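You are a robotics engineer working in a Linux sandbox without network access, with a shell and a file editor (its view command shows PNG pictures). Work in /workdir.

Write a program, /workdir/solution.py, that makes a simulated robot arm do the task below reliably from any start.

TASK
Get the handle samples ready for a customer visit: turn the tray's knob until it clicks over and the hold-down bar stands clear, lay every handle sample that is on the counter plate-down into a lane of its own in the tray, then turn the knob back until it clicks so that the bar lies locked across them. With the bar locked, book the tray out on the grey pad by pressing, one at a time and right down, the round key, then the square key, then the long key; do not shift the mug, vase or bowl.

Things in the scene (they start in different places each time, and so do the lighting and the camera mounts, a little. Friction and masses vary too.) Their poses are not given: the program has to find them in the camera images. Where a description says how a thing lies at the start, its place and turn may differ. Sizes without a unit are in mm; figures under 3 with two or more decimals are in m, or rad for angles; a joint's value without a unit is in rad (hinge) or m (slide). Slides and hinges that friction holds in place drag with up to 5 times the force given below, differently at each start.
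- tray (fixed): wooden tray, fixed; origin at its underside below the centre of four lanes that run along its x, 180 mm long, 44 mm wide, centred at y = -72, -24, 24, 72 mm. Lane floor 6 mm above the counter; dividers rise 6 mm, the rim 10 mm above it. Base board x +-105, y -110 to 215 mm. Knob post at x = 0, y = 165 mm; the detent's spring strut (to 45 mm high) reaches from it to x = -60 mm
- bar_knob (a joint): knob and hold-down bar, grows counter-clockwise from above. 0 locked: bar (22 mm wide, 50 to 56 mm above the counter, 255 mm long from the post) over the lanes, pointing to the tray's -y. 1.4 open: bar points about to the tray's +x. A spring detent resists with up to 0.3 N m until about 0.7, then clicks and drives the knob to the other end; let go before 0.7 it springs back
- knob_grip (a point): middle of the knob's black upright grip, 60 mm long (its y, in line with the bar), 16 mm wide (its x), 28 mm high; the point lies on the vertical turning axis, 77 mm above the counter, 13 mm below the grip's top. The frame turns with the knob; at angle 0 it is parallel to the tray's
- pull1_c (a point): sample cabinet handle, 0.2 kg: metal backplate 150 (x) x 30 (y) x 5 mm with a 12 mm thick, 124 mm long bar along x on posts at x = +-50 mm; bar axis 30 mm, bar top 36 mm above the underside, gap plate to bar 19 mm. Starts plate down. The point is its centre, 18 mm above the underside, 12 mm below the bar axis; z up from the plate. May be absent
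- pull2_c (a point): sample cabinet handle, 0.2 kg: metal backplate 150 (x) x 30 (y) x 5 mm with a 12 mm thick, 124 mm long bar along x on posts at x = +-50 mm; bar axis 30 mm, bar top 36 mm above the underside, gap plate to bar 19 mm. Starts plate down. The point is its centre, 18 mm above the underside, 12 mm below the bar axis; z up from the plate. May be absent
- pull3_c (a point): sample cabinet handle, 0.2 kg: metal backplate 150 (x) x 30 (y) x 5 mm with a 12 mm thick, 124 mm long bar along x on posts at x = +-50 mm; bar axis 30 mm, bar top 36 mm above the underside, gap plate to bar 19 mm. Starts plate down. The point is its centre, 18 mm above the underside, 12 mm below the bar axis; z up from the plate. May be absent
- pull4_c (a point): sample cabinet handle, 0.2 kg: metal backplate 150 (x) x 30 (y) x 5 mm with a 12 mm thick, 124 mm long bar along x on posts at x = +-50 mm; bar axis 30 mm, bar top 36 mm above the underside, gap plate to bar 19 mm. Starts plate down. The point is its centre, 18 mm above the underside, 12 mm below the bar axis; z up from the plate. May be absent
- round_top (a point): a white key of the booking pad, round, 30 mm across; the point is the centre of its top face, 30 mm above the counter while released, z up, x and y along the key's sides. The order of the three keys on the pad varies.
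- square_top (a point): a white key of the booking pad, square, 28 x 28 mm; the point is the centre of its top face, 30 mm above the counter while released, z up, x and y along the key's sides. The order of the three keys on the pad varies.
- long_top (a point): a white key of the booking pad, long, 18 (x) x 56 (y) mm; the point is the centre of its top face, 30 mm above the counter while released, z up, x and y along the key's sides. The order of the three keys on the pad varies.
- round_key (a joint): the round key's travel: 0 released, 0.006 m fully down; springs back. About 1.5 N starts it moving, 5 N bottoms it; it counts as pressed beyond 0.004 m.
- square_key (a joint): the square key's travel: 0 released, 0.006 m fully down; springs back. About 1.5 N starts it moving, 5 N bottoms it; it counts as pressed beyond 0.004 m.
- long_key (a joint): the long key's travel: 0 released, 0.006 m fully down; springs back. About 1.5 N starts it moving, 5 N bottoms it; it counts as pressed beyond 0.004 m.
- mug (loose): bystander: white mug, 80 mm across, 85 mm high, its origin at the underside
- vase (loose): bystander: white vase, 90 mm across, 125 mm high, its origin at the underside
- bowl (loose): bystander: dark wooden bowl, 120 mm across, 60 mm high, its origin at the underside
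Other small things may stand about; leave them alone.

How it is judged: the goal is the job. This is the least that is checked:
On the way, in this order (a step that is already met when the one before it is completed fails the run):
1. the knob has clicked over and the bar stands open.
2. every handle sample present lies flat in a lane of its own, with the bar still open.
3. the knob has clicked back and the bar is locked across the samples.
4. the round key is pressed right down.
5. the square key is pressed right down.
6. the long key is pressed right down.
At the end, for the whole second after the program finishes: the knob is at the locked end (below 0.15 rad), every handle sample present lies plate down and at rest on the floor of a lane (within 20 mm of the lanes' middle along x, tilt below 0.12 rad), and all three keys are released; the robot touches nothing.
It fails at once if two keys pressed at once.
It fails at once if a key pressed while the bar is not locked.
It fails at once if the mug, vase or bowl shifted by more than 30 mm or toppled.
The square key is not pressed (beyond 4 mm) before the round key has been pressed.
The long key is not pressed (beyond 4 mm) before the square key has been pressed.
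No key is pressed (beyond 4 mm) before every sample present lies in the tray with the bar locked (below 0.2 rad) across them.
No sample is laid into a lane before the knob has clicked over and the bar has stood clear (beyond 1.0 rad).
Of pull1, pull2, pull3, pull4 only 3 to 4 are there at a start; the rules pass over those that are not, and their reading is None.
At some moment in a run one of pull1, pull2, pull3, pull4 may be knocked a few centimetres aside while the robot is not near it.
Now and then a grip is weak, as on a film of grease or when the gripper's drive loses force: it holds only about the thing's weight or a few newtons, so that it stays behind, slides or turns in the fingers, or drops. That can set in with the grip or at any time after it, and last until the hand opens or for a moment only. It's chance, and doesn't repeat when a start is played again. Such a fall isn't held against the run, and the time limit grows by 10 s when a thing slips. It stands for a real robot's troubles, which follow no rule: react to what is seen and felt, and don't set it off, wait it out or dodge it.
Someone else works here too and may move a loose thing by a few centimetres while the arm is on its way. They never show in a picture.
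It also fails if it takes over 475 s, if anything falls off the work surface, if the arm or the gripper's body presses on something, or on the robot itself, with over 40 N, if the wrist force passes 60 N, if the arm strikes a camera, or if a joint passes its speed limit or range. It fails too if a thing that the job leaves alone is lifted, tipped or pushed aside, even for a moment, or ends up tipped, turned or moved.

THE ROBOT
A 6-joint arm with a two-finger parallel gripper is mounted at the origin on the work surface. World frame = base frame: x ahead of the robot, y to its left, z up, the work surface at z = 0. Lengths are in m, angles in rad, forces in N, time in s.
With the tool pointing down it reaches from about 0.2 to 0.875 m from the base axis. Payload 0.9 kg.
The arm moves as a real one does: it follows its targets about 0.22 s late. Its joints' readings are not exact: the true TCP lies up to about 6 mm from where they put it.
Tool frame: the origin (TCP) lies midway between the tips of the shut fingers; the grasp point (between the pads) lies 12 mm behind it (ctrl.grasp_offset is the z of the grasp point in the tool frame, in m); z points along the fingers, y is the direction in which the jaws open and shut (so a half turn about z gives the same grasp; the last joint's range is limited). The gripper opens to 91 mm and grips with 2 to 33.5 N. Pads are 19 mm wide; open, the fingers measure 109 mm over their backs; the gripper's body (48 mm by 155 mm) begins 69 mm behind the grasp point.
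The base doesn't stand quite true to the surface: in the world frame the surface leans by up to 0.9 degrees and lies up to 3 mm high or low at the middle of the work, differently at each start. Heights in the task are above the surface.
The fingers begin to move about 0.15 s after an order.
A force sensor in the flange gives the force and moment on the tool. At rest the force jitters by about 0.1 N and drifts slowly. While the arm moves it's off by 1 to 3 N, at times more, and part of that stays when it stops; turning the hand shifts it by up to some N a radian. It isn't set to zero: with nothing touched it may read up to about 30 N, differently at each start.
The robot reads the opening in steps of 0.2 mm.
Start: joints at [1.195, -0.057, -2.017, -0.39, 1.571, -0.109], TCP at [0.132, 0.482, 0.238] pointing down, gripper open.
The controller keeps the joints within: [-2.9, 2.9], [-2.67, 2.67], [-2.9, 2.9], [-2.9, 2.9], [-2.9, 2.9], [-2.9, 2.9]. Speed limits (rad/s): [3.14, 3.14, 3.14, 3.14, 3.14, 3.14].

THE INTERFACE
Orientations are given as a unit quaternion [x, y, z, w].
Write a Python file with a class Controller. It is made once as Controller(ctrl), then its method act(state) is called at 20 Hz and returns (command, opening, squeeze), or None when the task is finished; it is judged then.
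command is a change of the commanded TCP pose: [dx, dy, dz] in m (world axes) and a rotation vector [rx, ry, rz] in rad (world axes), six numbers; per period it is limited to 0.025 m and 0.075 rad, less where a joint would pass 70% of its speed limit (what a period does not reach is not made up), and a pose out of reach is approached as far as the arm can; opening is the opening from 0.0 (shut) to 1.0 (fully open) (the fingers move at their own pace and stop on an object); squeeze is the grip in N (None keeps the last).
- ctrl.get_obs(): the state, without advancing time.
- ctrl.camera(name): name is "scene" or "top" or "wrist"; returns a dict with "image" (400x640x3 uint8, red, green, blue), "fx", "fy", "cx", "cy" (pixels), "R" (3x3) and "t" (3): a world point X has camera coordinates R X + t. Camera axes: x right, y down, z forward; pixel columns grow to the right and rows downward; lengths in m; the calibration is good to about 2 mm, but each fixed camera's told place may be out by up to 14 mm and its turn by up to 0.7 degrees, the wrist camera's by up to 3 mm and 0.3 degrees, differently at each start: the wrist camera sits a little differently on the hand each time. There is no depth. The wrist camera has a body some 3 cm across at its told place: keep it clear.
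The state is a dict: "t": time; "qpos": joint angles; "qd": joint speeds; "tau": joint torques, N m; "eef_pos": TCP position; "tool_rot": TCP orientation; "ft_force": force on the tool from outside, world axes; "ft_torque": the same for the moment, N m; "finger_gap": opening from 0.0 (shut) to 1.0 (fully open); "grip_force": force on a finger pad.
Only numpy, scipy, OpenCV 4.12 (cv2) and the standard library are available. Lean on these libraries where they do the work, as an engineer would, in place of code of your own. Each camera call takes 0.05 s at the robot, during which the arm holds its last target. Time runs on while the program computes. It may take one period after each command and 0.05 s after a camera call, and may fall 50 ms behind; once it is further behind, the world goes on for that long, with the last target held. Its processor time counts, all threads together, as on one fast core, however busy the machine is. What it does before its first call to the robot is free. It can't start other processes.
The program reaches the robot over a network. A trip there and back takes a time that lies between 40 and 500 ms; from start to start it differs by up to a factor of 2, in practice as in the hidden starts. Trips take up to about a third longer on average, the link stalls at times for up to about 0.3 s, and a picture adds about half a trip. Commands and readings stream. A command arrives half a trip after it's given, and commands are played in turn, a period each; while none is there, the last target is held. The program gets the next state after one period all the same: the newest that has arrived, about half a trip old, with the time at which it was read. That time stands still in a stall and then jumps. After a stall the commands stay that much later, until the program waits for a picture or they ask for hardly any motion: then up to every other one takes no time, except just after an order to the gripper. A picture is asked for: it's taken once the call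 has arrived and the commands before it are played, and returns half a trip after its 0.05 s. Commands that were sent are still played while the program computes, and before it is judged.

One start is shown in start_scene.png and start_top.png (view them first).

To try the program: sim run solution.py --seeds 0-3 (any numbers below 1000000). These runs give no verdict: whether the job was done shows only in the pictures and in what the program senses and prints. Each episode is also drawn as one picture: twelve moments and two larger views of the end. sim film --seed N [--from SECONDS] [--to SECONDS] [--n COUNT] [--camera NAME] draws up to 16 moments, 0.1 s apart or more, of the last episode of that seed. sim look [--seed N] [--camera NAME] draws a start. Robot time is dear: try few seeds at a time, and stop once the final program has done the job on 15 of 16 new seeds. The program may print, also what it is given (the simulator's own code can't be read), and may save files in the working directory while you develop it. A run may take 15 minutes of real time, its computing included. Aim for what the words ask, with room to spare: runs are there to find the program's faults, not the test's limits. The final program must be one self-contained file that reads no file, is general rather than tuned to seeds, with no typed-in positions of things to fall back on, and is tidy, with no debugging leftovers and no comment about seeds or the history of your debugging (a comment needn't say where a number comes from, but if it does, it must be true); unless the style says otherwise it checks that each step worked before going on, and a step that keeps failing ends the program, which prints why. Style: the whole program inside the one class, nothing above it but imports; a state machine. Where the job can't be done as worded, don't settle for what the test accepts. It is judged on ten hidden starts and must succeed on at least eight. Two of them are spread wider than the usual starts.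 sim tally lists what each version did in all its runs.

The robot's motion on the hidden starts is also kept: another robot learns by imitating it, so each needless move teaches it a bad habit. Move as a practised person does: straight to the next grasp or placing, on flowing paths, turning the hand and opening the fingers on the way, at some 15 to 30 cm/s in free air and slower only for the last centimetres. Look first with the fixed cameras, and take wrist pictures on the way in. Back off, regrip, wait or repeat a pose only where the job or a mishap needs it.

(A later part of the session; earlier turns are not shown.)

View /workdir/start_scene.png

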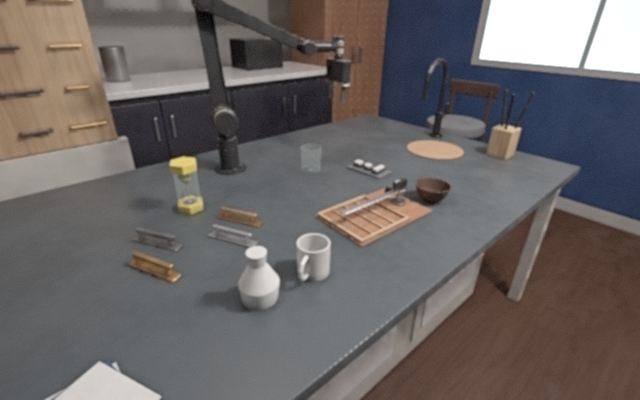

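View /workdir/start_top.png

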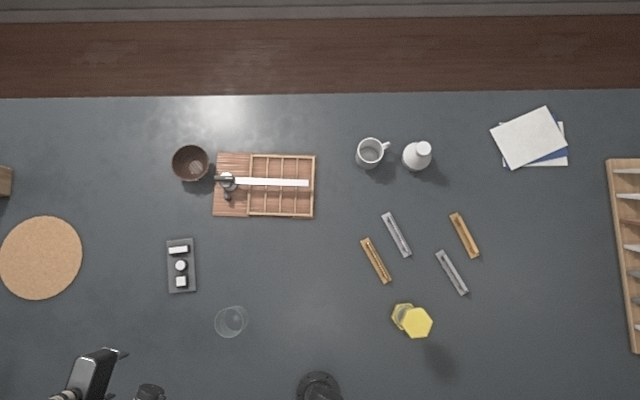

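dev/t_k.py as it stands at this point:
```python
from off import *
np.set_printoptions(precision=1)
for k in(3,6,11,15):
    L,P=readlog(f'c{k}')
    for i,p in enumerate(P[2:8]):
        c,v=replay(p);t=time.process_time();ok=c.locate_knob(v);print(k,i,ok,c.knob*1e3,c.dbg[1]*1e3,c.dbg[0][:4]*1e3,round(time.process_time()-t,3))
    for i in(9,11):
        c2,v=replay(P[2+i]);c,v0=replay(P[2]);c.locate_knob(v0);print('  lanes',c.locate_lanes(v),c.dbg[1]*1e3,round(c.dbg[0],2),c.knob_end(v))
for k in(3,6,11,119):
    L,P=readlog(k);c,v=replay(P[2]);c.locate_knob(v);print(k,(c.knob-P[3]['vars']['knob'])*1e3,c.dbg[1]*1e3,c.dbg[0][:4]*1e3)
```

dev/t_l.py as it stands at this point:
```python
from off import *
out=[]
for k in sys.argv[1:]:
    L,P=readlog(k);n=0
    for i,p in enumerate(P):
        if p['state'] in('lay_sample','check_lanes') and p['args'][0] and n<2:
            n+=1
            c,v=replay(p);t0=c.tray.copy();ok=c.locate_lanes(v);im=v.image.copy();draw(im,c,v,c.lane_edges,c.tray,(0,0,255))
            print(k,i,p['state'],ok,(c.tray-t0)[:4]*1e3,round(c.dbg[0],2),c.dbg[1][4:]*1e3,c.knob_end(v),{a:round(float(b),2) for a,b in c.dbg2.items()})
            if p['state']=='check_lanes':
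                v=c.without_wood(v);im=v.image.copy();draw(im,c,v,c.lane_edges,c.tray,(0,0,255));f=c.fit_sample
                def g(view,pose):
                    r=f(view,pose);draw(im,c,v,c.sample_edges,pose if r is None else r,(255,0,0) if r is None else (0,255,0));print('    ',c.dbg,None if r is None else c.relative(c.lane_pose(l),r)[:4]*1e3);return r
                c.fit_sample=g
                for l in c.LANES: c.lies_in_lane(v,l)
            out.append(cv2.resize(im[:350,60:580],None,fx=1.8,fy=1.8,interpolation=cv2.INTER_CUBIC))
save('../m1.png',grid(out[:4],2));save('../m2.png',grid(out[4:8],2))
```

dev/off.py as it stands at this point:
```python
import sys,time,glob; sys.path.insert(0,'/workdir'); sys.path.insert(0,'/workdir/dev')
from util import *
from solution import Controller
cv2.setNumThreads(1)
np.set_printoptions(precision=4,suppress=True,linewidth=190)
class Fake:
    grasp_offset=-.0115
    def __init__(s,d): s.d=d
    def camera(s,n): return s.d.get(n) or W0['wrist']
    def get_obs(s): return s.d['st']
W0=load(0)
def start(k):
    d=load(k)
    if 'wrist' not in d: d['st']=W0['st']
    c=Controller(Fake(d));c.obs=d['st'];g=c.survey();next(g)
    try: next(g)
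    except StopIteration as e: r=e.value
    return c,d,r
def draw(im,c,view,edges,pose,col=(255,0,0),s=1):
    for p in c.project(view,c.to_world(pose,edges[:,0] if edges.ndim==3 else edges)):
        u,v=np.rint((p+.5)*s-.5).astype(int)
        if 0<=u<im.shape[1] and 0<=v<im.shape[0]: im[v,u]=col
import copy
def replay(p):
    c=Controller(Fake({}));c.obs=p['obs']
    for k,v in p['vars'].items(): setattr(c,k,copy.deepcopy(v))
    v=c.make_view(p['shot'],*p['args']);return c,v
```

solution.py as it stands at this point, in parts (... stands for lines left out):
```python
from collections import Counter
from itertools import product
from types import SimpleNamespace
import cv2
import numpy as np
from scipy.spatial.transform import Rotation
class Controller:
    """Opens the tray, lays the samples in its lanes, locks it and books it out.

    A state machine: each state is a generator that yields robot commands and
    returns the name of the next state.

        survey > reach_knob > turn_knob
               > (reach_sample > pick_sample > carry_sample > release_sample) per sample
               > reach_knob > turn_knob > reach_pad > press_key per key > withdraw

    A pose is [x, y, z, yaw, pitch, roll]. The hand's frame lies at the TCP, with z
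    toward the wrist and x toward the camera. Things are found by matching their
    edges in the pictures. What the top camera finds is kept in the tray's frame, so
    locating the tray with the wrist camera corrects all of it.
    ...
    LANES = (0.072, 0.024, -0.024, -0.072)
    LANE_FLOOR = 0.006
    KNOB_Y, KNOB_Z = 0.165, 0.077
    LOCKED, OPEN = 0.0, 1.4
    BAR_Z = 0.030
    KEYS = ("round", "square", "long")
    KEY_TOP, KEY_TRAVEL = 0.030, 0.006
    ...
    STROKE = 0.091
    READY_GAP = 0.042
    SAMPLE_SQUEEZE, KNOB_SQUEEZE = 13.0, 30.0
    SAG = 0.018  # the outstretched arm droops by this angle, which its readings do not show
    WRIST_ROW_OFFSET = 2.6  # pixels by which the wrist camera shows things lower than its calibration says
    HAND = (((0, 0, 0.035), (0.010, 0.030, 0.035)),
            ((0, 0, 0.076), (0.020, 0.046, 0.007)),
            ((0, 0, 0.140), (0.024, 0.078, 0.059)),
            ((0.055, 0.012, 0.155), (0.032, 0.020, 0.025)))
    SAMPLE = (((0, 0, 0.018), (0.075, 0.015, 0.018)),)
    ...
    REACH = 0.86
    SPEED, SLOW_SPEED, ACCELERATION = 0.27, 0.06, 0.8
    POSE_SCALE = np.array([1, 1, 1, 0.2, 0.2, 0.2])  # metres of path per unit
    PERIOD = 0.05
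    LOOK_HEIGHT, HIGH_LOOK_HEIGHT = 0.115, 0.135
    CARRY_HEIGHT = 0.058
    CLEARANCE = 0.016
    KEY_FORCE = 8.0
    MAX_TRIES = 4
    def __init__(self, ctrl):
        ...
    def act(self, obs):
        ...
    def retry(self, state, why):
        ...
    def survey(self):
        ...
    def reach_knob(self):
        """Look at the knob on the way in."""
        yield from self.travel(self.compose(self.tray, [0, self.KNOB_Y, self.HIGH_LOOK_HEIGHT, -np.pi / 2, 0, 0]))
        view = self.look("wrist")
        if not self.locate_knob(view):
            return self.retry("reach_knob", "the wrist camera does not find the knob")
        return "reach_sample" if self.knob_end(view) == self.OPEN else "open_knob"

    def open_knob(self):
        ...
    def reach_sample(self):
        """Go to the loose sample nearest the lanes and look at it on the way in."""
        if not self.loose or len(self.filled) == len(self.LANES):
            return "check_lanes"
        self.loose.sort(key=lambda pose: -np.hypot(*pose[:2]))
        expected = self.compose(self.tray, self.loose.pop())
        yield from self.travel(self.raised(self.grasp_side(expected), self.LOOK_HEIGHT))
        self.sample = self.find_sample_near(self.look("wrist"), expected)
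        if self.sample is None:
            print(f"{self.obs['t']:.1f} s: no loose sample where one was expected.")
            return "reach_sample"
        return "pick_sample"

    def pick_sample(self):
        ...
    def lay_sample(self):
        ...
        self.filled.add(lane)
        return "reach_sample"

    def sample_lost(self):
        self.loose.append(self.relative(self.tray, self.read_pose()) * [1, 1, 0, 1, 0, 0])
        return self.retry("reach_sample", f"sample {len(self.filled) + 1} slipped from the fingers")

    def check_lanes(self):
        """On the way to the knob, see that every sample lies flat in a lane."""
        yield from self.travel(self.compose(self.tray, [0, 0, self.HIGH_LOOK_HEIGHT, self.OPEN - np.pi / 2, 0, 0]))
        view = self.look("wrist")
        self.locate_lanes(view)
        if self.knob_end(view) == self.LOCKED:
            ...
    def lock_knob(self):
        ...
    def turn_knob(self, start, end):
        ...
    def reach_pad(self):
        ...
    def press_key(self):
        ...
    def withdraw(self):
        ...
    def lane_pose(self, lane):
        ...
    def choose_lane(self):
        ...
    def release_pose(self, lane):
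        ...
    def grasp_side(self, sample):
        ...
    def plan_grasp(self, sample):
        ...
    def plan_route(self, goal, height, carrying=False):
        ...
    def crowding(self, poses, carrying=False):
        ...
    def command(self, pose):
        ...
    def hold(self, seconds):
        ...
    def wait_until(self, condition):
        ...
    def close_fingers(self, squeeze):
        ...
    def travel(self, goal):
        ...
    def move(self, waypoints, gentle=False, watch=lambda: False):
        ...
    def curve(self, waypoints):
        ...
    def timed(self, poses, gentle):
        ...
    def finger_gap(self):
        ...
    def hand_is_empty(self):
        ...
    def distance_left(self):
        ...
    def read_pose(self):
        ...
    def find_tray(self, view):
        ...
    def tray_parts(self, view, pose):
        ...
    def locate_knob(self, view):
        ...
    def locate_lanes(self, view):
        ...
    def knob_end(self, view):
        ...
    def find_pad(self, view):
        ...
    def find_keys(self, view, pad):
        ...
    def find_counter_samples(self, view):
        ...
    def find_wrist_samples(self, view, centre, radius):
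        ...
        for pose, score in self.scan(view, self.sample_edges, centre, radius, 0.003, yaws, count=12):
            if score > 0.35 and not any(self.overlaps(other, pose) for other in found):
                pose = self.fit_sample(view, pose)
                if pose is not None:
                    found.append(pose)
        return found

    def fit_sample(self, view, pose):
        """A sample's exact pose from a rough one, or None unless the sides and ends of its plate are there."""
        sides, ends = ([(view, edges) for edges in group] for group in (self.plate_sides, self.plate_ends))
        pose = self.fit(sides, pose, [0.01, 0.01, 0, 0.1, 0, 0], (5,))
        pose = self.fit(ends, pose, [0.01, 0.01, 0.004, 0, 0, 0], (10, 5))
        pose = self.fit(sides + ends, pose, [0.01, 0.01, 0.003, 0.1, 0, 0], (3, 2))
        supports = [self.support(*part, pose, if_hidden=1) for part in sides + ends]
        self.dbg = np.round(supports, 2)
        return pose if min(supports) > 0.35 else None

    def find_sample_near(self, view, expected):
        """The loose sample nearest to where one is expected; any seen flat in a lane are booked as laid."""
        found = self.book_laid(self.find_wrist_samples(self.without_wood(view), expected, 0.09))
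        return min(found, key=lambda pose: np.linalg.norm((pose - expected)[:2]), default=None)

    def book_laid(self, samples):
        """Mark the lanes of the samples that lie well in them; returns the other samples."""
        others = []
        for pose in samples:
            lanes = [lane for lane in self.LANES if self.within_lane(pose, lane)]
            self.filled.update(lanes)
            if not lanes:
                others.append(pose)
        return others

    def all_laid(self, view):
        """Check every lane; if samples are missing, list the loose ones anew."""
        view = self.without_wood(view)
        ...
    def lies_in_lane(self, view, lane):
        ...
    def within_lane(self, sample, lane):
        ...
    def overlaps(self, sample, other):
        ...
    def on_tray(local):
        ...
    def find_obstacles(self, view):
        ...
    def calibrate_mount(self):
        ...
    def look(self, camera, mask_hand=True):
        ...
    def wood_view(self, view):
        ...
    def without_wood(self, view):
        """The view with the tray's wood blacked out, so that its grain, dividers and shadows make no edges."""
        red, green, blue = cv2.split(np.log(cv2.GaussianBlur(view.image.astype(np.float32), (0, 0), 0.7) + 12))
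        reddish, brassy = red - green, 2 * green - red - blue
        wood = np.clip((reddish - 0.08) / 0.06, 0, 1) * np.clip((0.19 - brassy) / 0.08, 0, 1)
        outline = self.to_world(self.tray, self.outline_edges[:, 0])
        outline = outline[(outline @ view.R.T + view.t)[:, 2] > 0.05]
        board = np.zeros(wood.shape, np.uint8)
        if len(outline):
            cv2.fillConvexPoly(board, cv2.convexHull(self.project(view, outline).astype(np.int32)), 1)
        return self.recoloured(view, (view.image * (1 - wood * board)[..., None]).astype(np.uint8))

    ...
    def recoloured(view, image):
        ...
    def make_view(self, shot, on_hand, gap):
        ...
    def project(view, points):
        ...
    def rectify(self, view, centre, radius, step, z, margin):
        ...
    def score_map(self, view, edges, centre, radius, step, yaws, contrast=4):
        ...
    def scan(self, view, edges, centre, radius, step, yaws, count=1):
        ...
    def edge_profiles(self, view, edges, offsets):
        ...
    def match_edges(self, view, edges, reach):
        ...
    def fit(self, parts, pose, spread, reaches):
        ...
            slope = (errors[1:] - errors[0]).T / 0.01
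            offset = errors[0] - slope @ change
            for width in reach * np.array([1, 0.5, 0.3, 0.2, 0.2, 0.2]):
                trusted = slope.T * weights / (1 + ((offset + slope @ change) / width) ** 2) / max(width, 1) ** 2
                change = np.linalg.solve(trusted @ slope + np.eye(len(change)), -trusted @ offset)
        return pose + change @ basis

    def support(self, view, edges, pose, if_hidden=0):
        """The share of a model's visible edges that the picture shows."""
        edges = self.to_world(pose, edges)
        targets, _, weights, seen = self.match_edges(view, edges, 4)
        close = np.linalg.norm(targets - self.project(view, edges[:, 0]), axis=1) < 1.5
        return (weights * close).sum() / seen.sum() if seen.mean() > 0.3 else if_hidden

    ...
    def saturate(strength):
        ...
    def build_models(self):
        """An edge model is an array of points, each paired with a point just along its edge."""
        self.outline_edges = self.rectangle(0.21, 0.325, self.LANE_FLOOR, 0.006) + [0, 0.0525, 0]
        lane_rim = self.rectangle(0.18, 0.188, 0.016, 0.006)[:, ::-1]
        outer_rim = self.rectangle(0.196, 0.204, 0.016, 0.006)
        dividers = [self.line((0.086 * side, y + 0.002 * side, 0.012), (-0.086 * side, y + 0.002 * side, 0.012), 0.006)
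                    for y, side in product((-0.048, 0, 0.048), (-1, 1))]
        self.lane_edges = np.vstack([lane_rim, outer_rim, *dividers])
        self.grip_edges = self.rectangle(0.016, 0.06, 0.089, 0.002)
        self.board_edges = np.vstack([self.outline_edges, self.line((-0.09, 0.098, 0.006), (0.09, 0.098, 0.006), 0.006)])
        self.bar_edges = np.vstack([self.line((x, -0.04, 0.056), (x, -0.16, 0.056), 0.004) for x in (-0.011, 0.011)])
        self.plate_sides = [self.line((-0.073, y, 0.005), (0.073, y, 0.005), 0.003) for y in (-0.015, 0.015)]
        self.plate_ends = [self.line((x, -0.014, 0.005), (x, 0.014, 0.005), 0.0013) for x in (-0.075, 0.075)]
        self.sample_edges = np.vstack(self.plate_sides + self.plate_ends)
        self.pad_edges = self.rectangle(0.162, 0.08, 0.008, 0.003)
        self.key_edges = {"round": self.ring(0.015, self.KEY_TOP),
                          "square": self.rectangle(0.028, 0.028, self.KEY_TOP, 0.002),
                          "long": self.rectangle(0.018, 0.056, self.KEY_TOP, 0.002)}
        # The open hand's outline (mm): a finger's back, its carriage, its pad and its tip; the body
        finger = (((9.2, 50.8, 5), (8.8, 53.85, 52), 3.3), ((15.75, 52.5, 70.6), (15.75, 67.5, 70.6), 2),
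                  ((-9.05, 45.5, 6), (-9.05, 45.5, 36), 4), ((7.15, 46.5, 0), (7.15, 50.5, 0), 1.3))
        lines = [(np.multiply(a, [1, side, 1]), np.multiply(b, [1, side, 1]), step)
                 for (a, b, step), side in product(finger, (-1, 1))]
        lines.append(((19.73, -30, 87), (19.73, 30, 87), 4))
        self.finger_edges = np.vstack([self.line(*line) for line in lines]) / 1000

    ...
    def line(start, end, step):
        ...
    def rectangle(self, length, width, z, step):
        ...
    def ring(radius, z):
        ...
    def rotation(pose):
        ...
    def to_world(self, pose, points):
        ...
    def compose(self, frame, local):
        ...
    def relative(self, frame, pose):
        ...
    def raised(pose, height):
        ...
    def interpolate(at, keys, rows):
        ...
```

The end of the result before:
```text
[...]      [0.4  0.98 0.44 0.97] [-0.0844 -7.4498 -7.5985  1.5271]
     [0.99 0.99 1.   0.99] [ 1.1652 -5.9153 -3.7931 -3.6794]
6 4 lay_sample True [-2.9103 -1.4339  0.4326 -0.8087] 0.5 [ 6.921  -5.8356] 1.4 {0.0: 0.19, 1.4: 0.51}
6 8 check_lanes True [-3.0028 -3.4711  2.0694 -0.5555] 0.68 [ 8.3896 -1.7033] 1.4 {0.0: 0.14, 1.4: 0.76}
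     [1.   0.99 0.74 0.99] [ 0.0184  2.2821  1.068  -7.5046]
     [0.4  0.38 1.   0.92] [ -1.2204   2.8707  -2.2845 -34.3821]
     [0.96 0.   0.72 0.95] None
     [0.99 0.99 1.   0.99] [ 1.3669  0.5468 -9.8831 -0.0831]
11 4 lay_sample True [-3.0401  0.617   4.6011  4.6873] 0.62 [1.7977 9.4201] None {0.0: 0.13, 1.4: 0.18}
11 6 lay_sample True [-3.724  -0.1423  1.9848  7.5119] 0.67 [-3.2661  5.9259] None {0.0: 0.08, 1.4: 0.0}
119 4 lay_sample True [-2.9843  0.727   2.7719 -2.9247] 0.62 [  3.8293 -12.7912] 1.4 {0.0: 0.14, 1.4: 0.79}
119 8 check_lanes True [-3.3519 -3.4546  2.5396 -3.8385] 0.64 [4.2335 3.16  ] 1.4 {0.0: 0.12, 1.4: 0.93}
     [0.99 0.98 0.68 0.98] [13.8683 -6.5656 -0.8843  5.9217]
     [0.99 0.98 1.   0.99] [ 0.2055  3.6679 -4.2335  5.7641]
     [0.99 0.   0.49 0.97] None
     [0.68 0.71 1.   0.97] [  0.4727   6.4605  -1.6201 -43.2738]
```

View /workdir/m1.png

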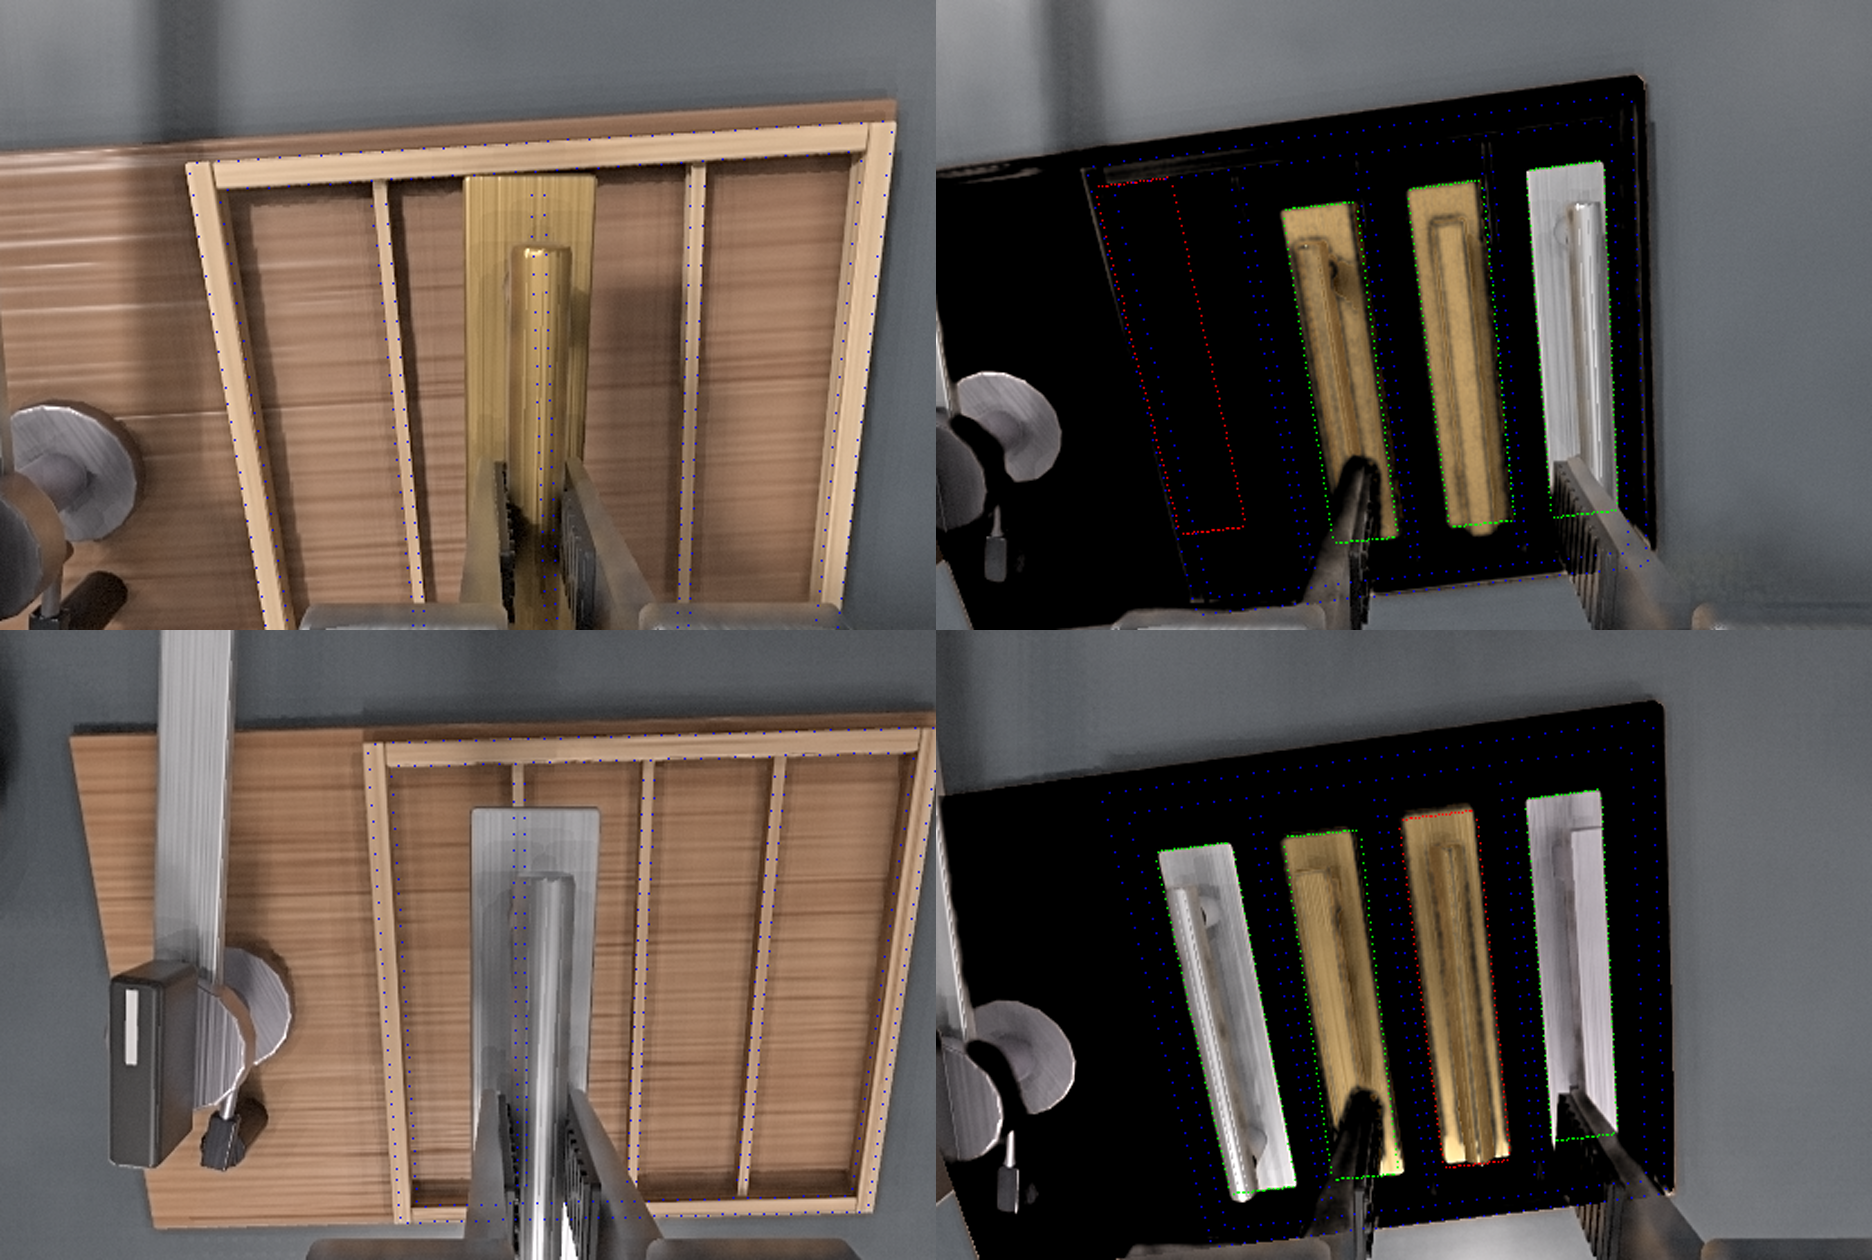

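```bash
cd /workdir; python3 - <<'E'
s=open('solution.py').read()
s=s.replace("reddish, brassy = red - green, 2 * green - red - blue","reddish, brassy = red - green, green - blue - 0.6 * (red - green)")
s=s.replace("np.clip((reddish - 0.08) / 0.06, 0, 1) * np.clip((0.19 - brassy) / 0.08, 0, 1)","np.clip((reddish - 0.09) / 0.06, 0, 1) * np.clip((0.25 - brassy) / 0.07, 0, 1)")
s=s.replace("self.rectangle(0.016, 0.06, 0.089, 0.002)","np.vstack([self.line((x, -0.026, 0.088), (x, 0.026, 0.088), 0.002) for x in (-0.008, 0.008)])")
open('solution.py','w').write(s)
E
cd dev; python3 t_k.py | tail -4;  python3 t_l.py 3 6 11 119 | grep -v lay_s
cat > t_s.py <<'E'
from off import *
np.set_printoptions(precision=1)
out=[]
for k in sys.argv[1:]:
    L,P=readlog(k);n=0
    for i,p in enumerate(P):
        if p['state']=='check_lanes': break
        if p['state']=='reach_sample':
            c,v=replay(p);c0,v0=replay(P[2]);c0.locate_knob(v0)
            e=c.pose.copy();e[2]=c.tray[2];t=time.process_time()
            f=c.fit_sample;D=[]
            def g(view,pose):
                r=f(view,pose);D.append((r is not None,float(min(c.dbg))));return r
            c.fit_sample=g
            h=c.find_sample_near(v,e);t=time.process_time()-t;im=v.image.copy()
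            if h is None: print(k,i,None,D)
            else:
                f(v,h);draw(im,c,v,c.sample_edges,h);print(k,i,'d',(h-e)[:3]*1e3,'z',round(h[2]*1e3,1),'plane',round(c0.relative(c0.dbg[1],h)[2]*1e3,1),c.dbg*100,D,f'{t:.2f}')
            out.append(im[50:350,250:450])
save('../m2.png',cv2.resize(grid(out,7),None,fx=1.4,fy=1.4,interpolation=cv2.INTER_CUBIC))
E
python3 t_s.py 3 6 11 119
```

View /workdir/m2.png

```text
3 [-1.4  1.1  0.1] [471.1 -55.4  -2.2  39.5  -1.8  -2.1] [ -1.3 165.    0.    7. ]
6 [-1.   1.1  0.1] [640.2  89.4   4.3 -42.3   1.5  -6.7] [  1.7 165.    0.   -0.8]
11 [-1.1  0.1  0.2] [ 475.1   19.5   -2.1 -185.5   -0.7  -11.3] [  0.2 165.   -0.    1.4]
119 [-0.9  1.2  0.5] [ 559.9  -53.3    0.9 -138.9   -0.2   -2.1] [  0.5 165.   -0.    4.6]
3 7 check_lanes True [-2.111   4.0217  2.3913 -1.4201] 0.74 [-7.0895  1.4668] 1.4 {0.0: 0.08, 1.4: 0.54}
     [0.   0.89 0.   0.74] None
     [0.5  0.89 0.91 0.99] [-1.8769 -4.7261 -6.0594  5.2153]
     [0.72 0.98 0.43 0.98] [-0.1152 -7.3555 -7.1632  0.0188]
     [0.99 0.99 1.   0.99] [ 1.214  -5.7773 -3.1532 -3.4945]
6 8 check_lanes True [-3.0028 -3.4711  2.0694 -0.5555] 0.68 [ 8.3896 -1.7033] 1.4 {0.0: 0.14, 1.4: 0.76}
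     [1.   0.99 0.7  0.99] [ 0.0775  2.2231  1.4252 -8.3464]
     [0.39 0.64 1.   0.96] [-1.1705  1.8734 -1.3703 -0.214 ]
     [0.4  0.79 0.68 0.95] [ 1.0052  2.74   -1.3603  9.0518]
     [0.99 0.99 1.   0.99] [ 1.4533  0.624  -9.4418  0.2981]
119 8 check_lanes True [-3.3519 -3.4546  2.5396 -3.8385] 0.64 [4.2335 3.16  ] 1.4 {0.0: 0.12, 1.4: 0.93}
     [0.98 0.98 0.68 0.98] [13.9213 -6.6073 -0.5379  4.397 ]
     [0.99 0.98 1.   0.99] [ 0.281   3.4843 -2.5237  4.6627]
     [0.99 0.04 0.31 0.87] None
     [0.89 0.98 1.   0.96] [15.5843  8.3365  9.9688  2.7197]
3 3 d [-27.1  24.6  -1.1] z -2.2 plane -0.7 [97. 98. 52. 98.] [(True, 0.52)] 0.08
3 5 d [-9.6  8.7 -1.8] z -6.2 plane -4.5 [93. 92. 50. 98.] [(True, 0.5), (False, 0.02)] 0.08
3 6 d [-14.1   9.2  -0.2] z -4.7 plane -3.4 [97. 97. 51. 98.] [(True, 0.51)] 0.08
6 3 d [-9.7  6.  -0.4] z 3.6 plane -3.1 [99. 99. 55. 99.] [(True, 0.55)] 0.08
6 5 None [(False, 0.33), (False, 0.04), (False, 0.03)]
6 6 d [ 4.1 69.6 -0.4] z 1.1 plane -6.3 [ 98.  98. 100.  96.] [(True, 0.96)] 0.08
6 7 d [-5.7  9.9  3.8] z 5.2 plane -2.8 [96. 99. 56. 99.] [(True, 0.56)] 0.08
11 3 None [(False, 0.23), (False, 0.0), (False, 0.0)]
11 5 d [-11.7   5.    2.7] z 0.7 plane -1.6 [99. 98. 53. 95.] [(True, 0.53)] 0.08
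11 7 d [-9.6  4.6  3.1] z 0.3 plane -3.2 [92. 96. 65. 96.] [(True, 0.65)] 0.08
119 3 d [-6.2  5.5 -1.9] z -1.2 plane -2.5 [99. 99. 62. 98.] [(True, 0.62)] 0.08
119 5 d [-6.6  1.5 -0.2] z -1.9 plane -3.3 [96. 98. 99. 48.] [(True, 0.48), (False, 0.26), (False, 0.03)] 0.08
119 6 d [-10.1   1.1  -0.2] z -1.9 plane -3.4 [91. 97. 96. 43.] [(True, 0.43)] 0.08
119 7 d [-36.1  -4.5  -0.4] z -2.1 plane -3.7 [97. 97. 63. 99.] [(True, 0.64)] 0.08
```

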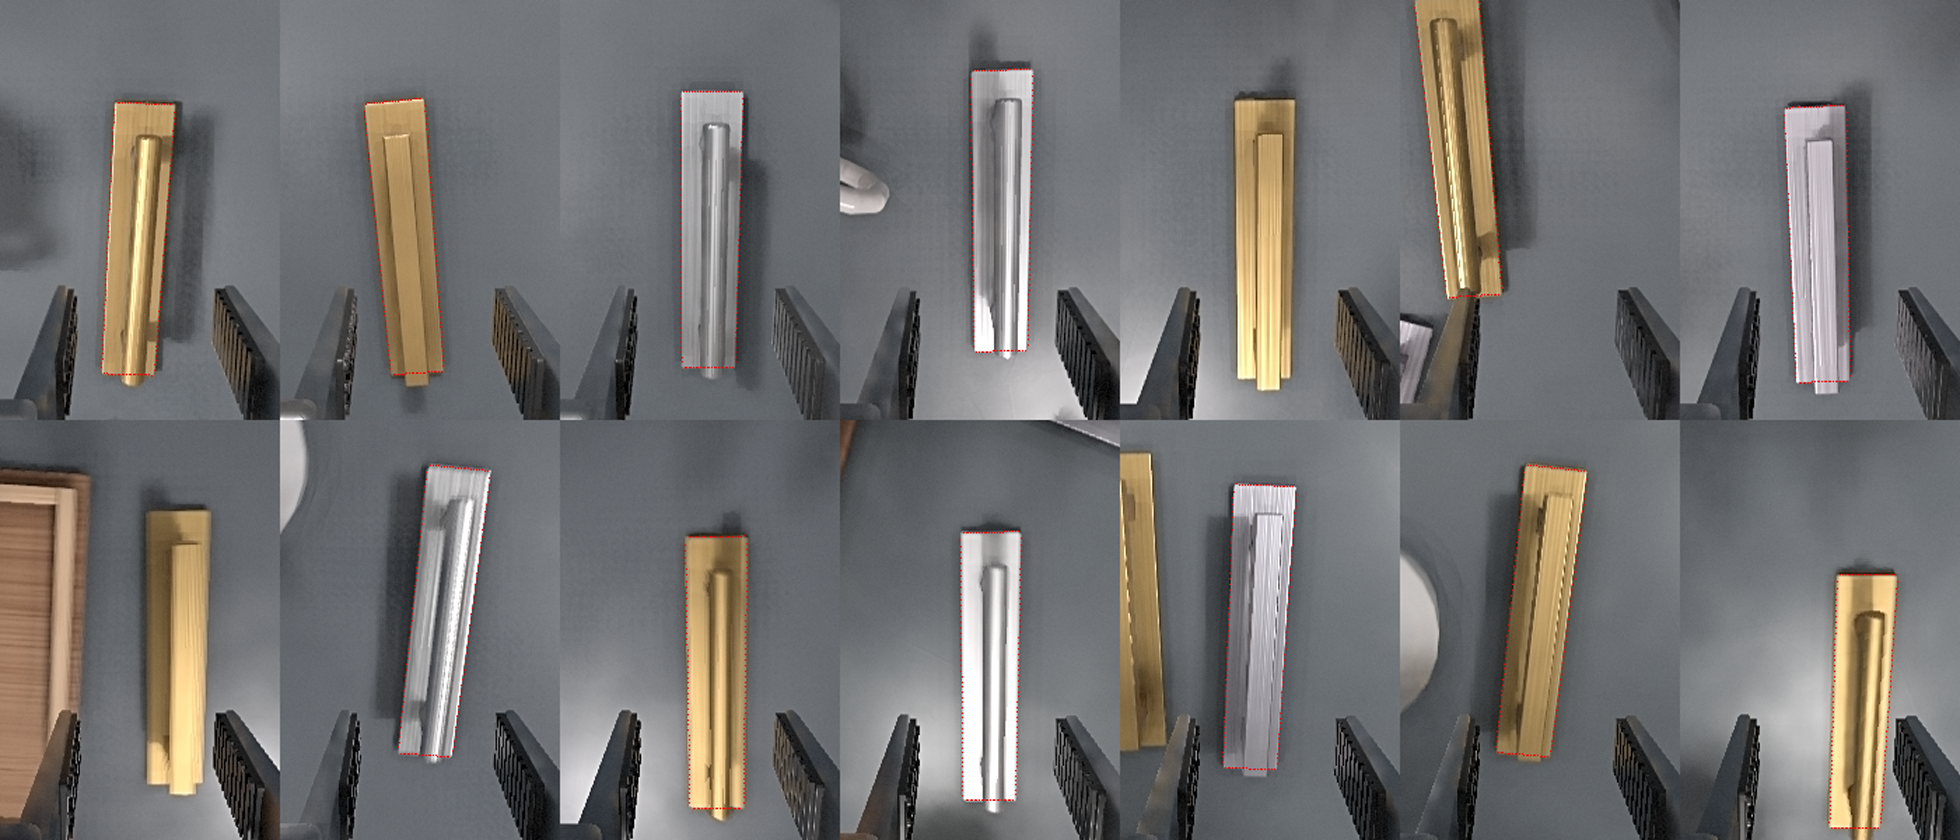

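```bash
cd /workdir; python3 - <<'E'
s=open('solution.py').read()
def between(a,b,new):
    global s
    i=s.index(a);j=s.index(b,i);s=s[:i]+new+s[j:]
between("    def fit_sample(","    def find_sample_near(",'''    def fit_sample(self, view, pose):
        """A sample's exact pose from a rough one, or None unless the sides and ends of its plate are there."""
        camera = self.relative(pose, np.r_[-view.R.T @ view.t, 0, 0, 0])[:3]
        sides, ends = ([(view, part) for part in (self.beside_bar(edges, camera) for edges in group) if len(part) > 3]
                       for group in (self.plate_sides, self.plate_ends))
        pose = self.fit(sides, pose, [0.01, 0.01, 0, 0.1, 0, 0], (5,))
        pose = self.fit(ends, pose, [0.01, 0.01, 0.003, 0, 0, 0], (10, 5, 3))
        pose = self.fit(sides + ends, pose, [0.01, 0.01, 0, 0.1, 0, 0], (5, 4))
        supports = [self.support(*part, pose, tolerance=2.2, if_hidden=1) for part in sides + ends]
        self.dbg = np.round(supports, 2)
        return pose if min(supports) > 0.45 else None

    @staticmethod
    def beside_bar(edges, camera):
        """Those of a plate's edge points that the sample's own bar does not hide from the camera."""
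        rays = camera - edges[:, 0]
        hidden = np.zeros(len(edges), bool)
        for z in (0.024, 0.036):
            crossing = edges[:, 0] + rays * (z - edges[:, 0, 2:]) / rays[:, 2:]
            hidden |= np.all(np.abs(crossing[:, :2]) < [0.066, 0.0075], axis=1)
        return edges[~hidden]

''')
s=s.replace("def support(self, view, edges, pose, if_hidden=0):","def support(self, view, edges, pose, tolerance=1.5, if_hidden=0):").replace("axis=1) < 1.5\n","axis=1) < tolerance\n")
s=s.replace("np.clip((0.25 - brassy) / 0.07, 0, 1)","np.clip((0.23 - brassy) / 0.07, 0, 1)")
open('solution.py','w').write(s)
E
cd dev; python3 t_l.py 3 6 11 119 | grep -v lay_s; python3 t_s.py 3 6 11 119
```

View /workdir/m1.png

```text
3 7 check_lanes True [-2.111   4.0217  2.3913 -1.4201] 0.74 [-7.0895  1.4668] 1.4 {0.0: 0.08, 1.4: 0.54}
     [0.   0.   0.89] None
     [0.77 0.97 0.97 0.99] [-1.5348 -4.2546 -4.5889  4.8728]
     [0.94 0.98 0.96 0.98] [ 0.4121 -6.401  -4.5348 -1.3727]
     [0.99 1.   0.99] [ 1.1866 -5.3475 -0.     -2.771 ]
6 8 check_lanes True [-3.0028 -3.4711  2.0694 -0.5555] 0.68 [ 8.3896 -1.7033] 1.4 {0.0: 0.14, 1.4: 0.76}
     [1.   1.   0.99] [ 0.0621  2.1904  1.2193 -6.0102]
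     [0.91 0.95 1.   0.91] [ 0.6938  1.6664  2.283  -3.0266]
     [0.86 0.98 1.   0.88] [3.1509 2.6576 2.4351 2.3292]
     [0.99 1.   0.99] [ 1.4086  1.9673 -0.0005  0.8903]
119 8 check_lanes True [-3.3519 -3.4546  2.5396 -3.8385] 0.64 [4.2335 3.16  ] 1.4 {0.0: 0.12, 1.4: 0.93}
     [0.98 1.   0.98] [13.9343 -6.6406 -0.4271  6.2454]
     [0.99 0.98 1.   0.99] [ 0.3128  3.2312 -0.5518  3.913 ]
     [0.99 0.97 0.99 0.92] [ 1.4873  3.6239 -2.2723  3.9274]
     [0.88 1.   0.88] [  1.8834   8.3668  -0.3255 -26.6178]
3 3 d [-27.1  24.5  -0.8] z -1.9 plane -0.4 [97. 98. 93. 98.] [(True, 0.93)] 0.08
3 5 d [-9.6  8.7 -1. ] z -5.5 plane -3.8 [93. 91. 93. 98.] [(True, 0.91), (False, 0.03)] 0.08
3 6 d [-14.    9.3   0.3] z -4.2 plane -2.9 [97. 97. 91. 98.] [(True, 0.91)] 0.08
6 3 d [-9.6  6.1  0. ] z 4.0 plane -2.7 [99. 99. 99. 99.] [(True, 0.99)] 0.08
6 5 d [-3.8  6.7  4.6] z 6.0 plane -0.7 [94. 98. 98. 98.] [(True, 0.94)] 0.08
6 6 d [ 4.1 69.4  0.7] z 2.2 plane -5.2 [98. 98. 94. 96.] [(True, 0.93)] 0.08
6 7 d [-5.8 10.   3.8] z 5.3 plane -2.8 [96. 99. 97. 99.] [(True, 0.96)] 0.08
11 3 None [(False, 0.4), (False, 0.01), (False, 0.0)]
11 5 d [-11.7   4.9   3.1] z 1.1 plane -1.3 [99. 98. 93. 95.] [(True, 0.93)] 0.08
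11 7 d [-9.6  4.6  2.7] z -0.1 plane -3.5 [92. 96. 98. 96.] [(True, 0.92)] 0.08
119 3 d [-6.1  5.6 -1.1] z -0.4 plane -1.7 [99. 99. 99. 98.] [(True, 0.98)] 0.08
119 5 d [-6.5  1.5  0.2] z -1.5 plane -2.9 [96. 98. 99. 93.] [(True, 0.93), (False, 0.24), (False, 0.07)] 0.09
119 6 d [-10.1   1.1   0.3] z -1.4 plane -2.9 [91. 97. 96. 88.] [(True, 0.87)] 0.08
119 7 d [-36.1  -4.4  -0.3] z -2.0 plane -3.6 [97. 97. 98. 99.] [(True, 0.97)] 0.08
```

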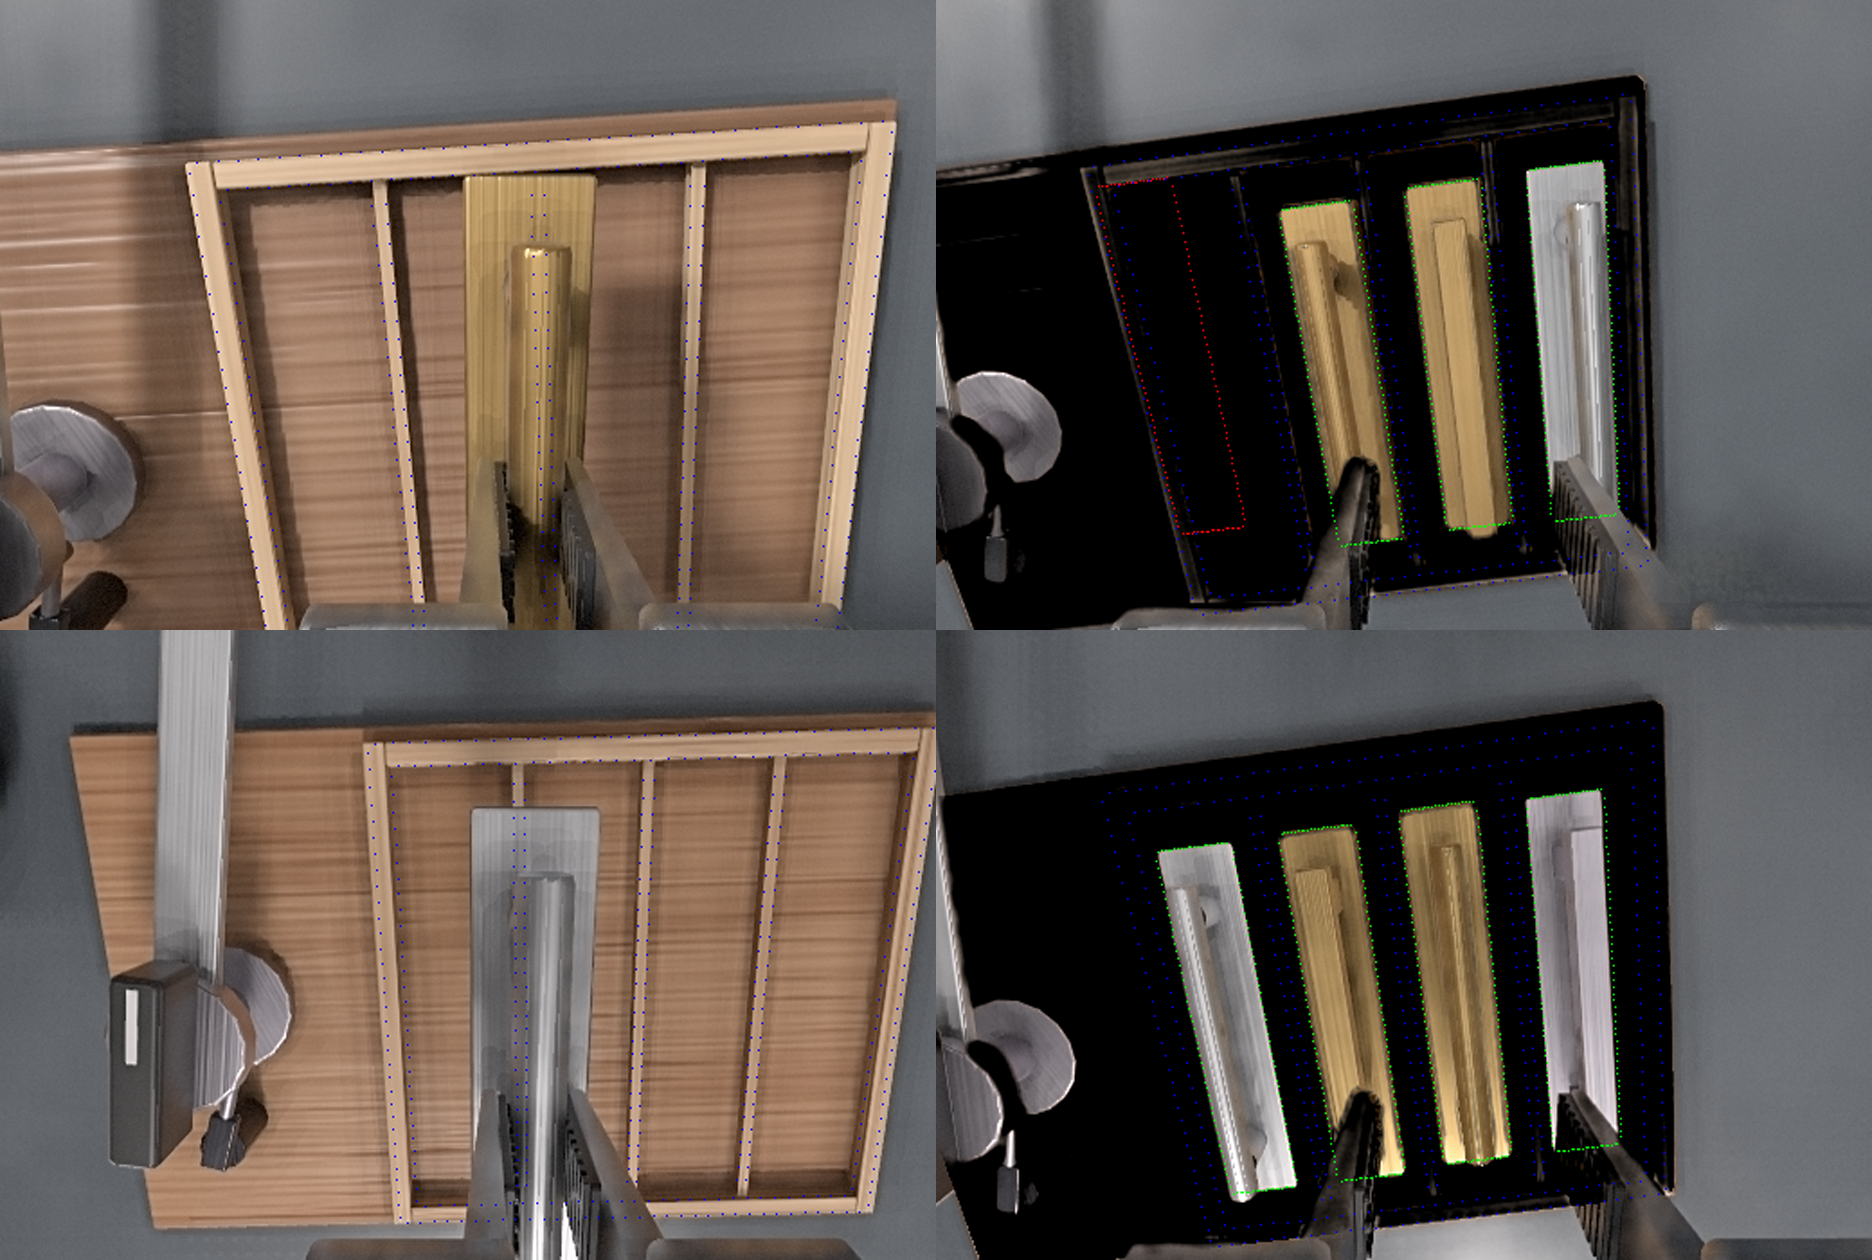

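```bash
cd /workdir/dev; cat > t_c2.py <<'E'
from off import *
np.set_printoptions(precision=2)
def feat(im):
    r,g,b=cv2.split(np.log(cv2.GaussianBlur(im.astype(np.float32),(0,0),.7)+12));return np.dstack([r-g,g-b-.6*(r-g)])
def samp(c,v,F,P):
    uv=c.project(v,P).astype(np.float32)[None];ok=cv2.remap(v.clear,uv,None,0)[0]>0;return np.percentile(cv2.remap(F,uv,None,1)[0][ok],[10,50,90],axis=0).T
for k in ('3','6','11','119','c15'):
    L,P=readlog(k)
    p=[p for p in P if p['state']=='check_lanes' and p['args'][0]][0] if k[0]!='c' else P[9]
    c,v=replay(p)
    if k[0]=='c':c.locate_knob(v)
    c.locate_lanes(v);F=feat(v.image)
    G=lambda xs,ys,z:c.to_world(c.tray,np.array([[x,y,z] for x in xs for y in ys]))
    print(k,'board',*samp(c,v,F,G(np.linspace(-.1,.1,30),np.linspace(.108,.13,5),.006)),'rim',*samp(c,v,F,G([.094],np.linspace(-.09,.09,50),.016)),'div',*samp(c,v,F,G(np.linspace(-.08,.08,30),[-.048,0,.048],.012)))
    print('    ',*[samp(c,v,F,G(np.linspace(-.05,.06,30),[l-.004,l,l+.004],.011))[1] for l in c.LANES],*[samp(c,v,F,G(np.linspace(-.05,.06,30),[l-.004,l,l+.004],.011))[0] for l in c.LANES])
L,P=readlog(11);c,v=replay(P[3]);e=c.pose.copy();e[2]=c.tray[2];w=c.without_wood(v)
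(p,s),=c.scan(w,c.sample_edges,e,.09,.003,np.radians(np.arange(-90,90,4)));print(p,s)
f=c.fit;ims=[]
def g(parts,pose,sp,re):
    r=f(parts,pose,sp,re);print(r*1e3);im=cv2.resize(v.image,None,fx=4,fy=4,interpolation=2)
    for _,E in parts:draw(im,c,v,E,r,s=4)
    ims.append(im[480:1360,1300:1650]);return r
c.fit=g;c.fit_sample(w,p);print(c.dbg);save('../m1.png',grid(ims,3))
E
python3 t_c2.py
```

View /workdir/m1.png

```text
3 board [0.14 0.24 0.25] [0.04 0.05 0.07] rim [0.14 0.15 0.17] [0.08 0.09 0.09] div [0.15 0.16 0.18] [0.08 0.09 0.1 ]
     [0.03 0.05 0.06] [0.24 0.27 0.32] [0.26 0.26 0.28] [-0.01 -0.01  0.01] [0.21 0.22 0.24] [0.18 0.22 0.26] [0.19 0.19 0.21] [0.01 0.01 0.03]
6 board [0.18 0.24 0.28] [0.06 0.07 0.08] rim [0.17 0.18 0.18] [0.07 0.08 0.08] div [0.15 0.17 0.19] [0.05 0.07 0.07]
     [-0.02 -0.02  0.01] [0.26 0.28 0.32] [0.24 0.26 0.33] [-0.08 -0.06 -0.05] [0.01 0.02 0.07] [0.18 0.22 0.23] [0.17 0.21 0.25] [0.04 0.05 0.08]
11 board [0.21 0.26 0.29] [0.07 0.07 0.09] rim [0.17 0.17 0.18] [0.08 0.08 0.08] div [0.16 0.17 0.2 ] [0.07 0.07 0.1 ]
     [0.07 0.07 0.08] [0.27 0.28 0.29] [-0.01 -0.01 -0.  ] [0.24 0.26 0.31] [0.24 0.26 0.27] [0.19 0.2  0.22] [0.01 0.02 0.03] [0.17 0.19 0.23]
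119 board [0.15 0.28 0.31] [0.06 0.07 0.09] rim [0.13 0.15 0.17] [0.1  0.11 0.12] div [0.11 0.13 0.14] [0.07 0.08 0.09]
     [-0.02 -0.01 -0.01] [-0.06 -0.05 -0.05] [0.26 0.27 0.29] [0.23 0.28 0.33] [0.02 0.03 0.04] [0.02 0.03 0.04] [0.14 0.16 0.18] [0.13 0.22 0.24]
c15 board [0.14 0.24 0.26] [-0.02  0.04  0.04] rim [0.15 0.16 0.16] [0.09 0.1  0.1 ] div [0.04 0.12 0.16] [-0.03  0.06  0.07]
     [-0.03  0.04  0.04] [-0.03  0.03  0.04] [-0.03  0.02  0.04] [-0.03  0.03  0.04] [0.03 0.23 0.25] [0.03 0.23 0.24] [0.03 0.21 0.23] [0.03 0.22 0.23]
[ 0.46 -0.14 -0.   -0.1   0.    0.  ] 0.69664204
[ 461.7  -141.9    -1.98  -88.78    0.      0.  ]
[ 460.29 -141.78   -2.4   -88.78    0.      0.  ]
[ 460.16 -143.79   -2.4   -58.84    0.      0.  ]
[0.4  0.69 0.98 0.87]
```

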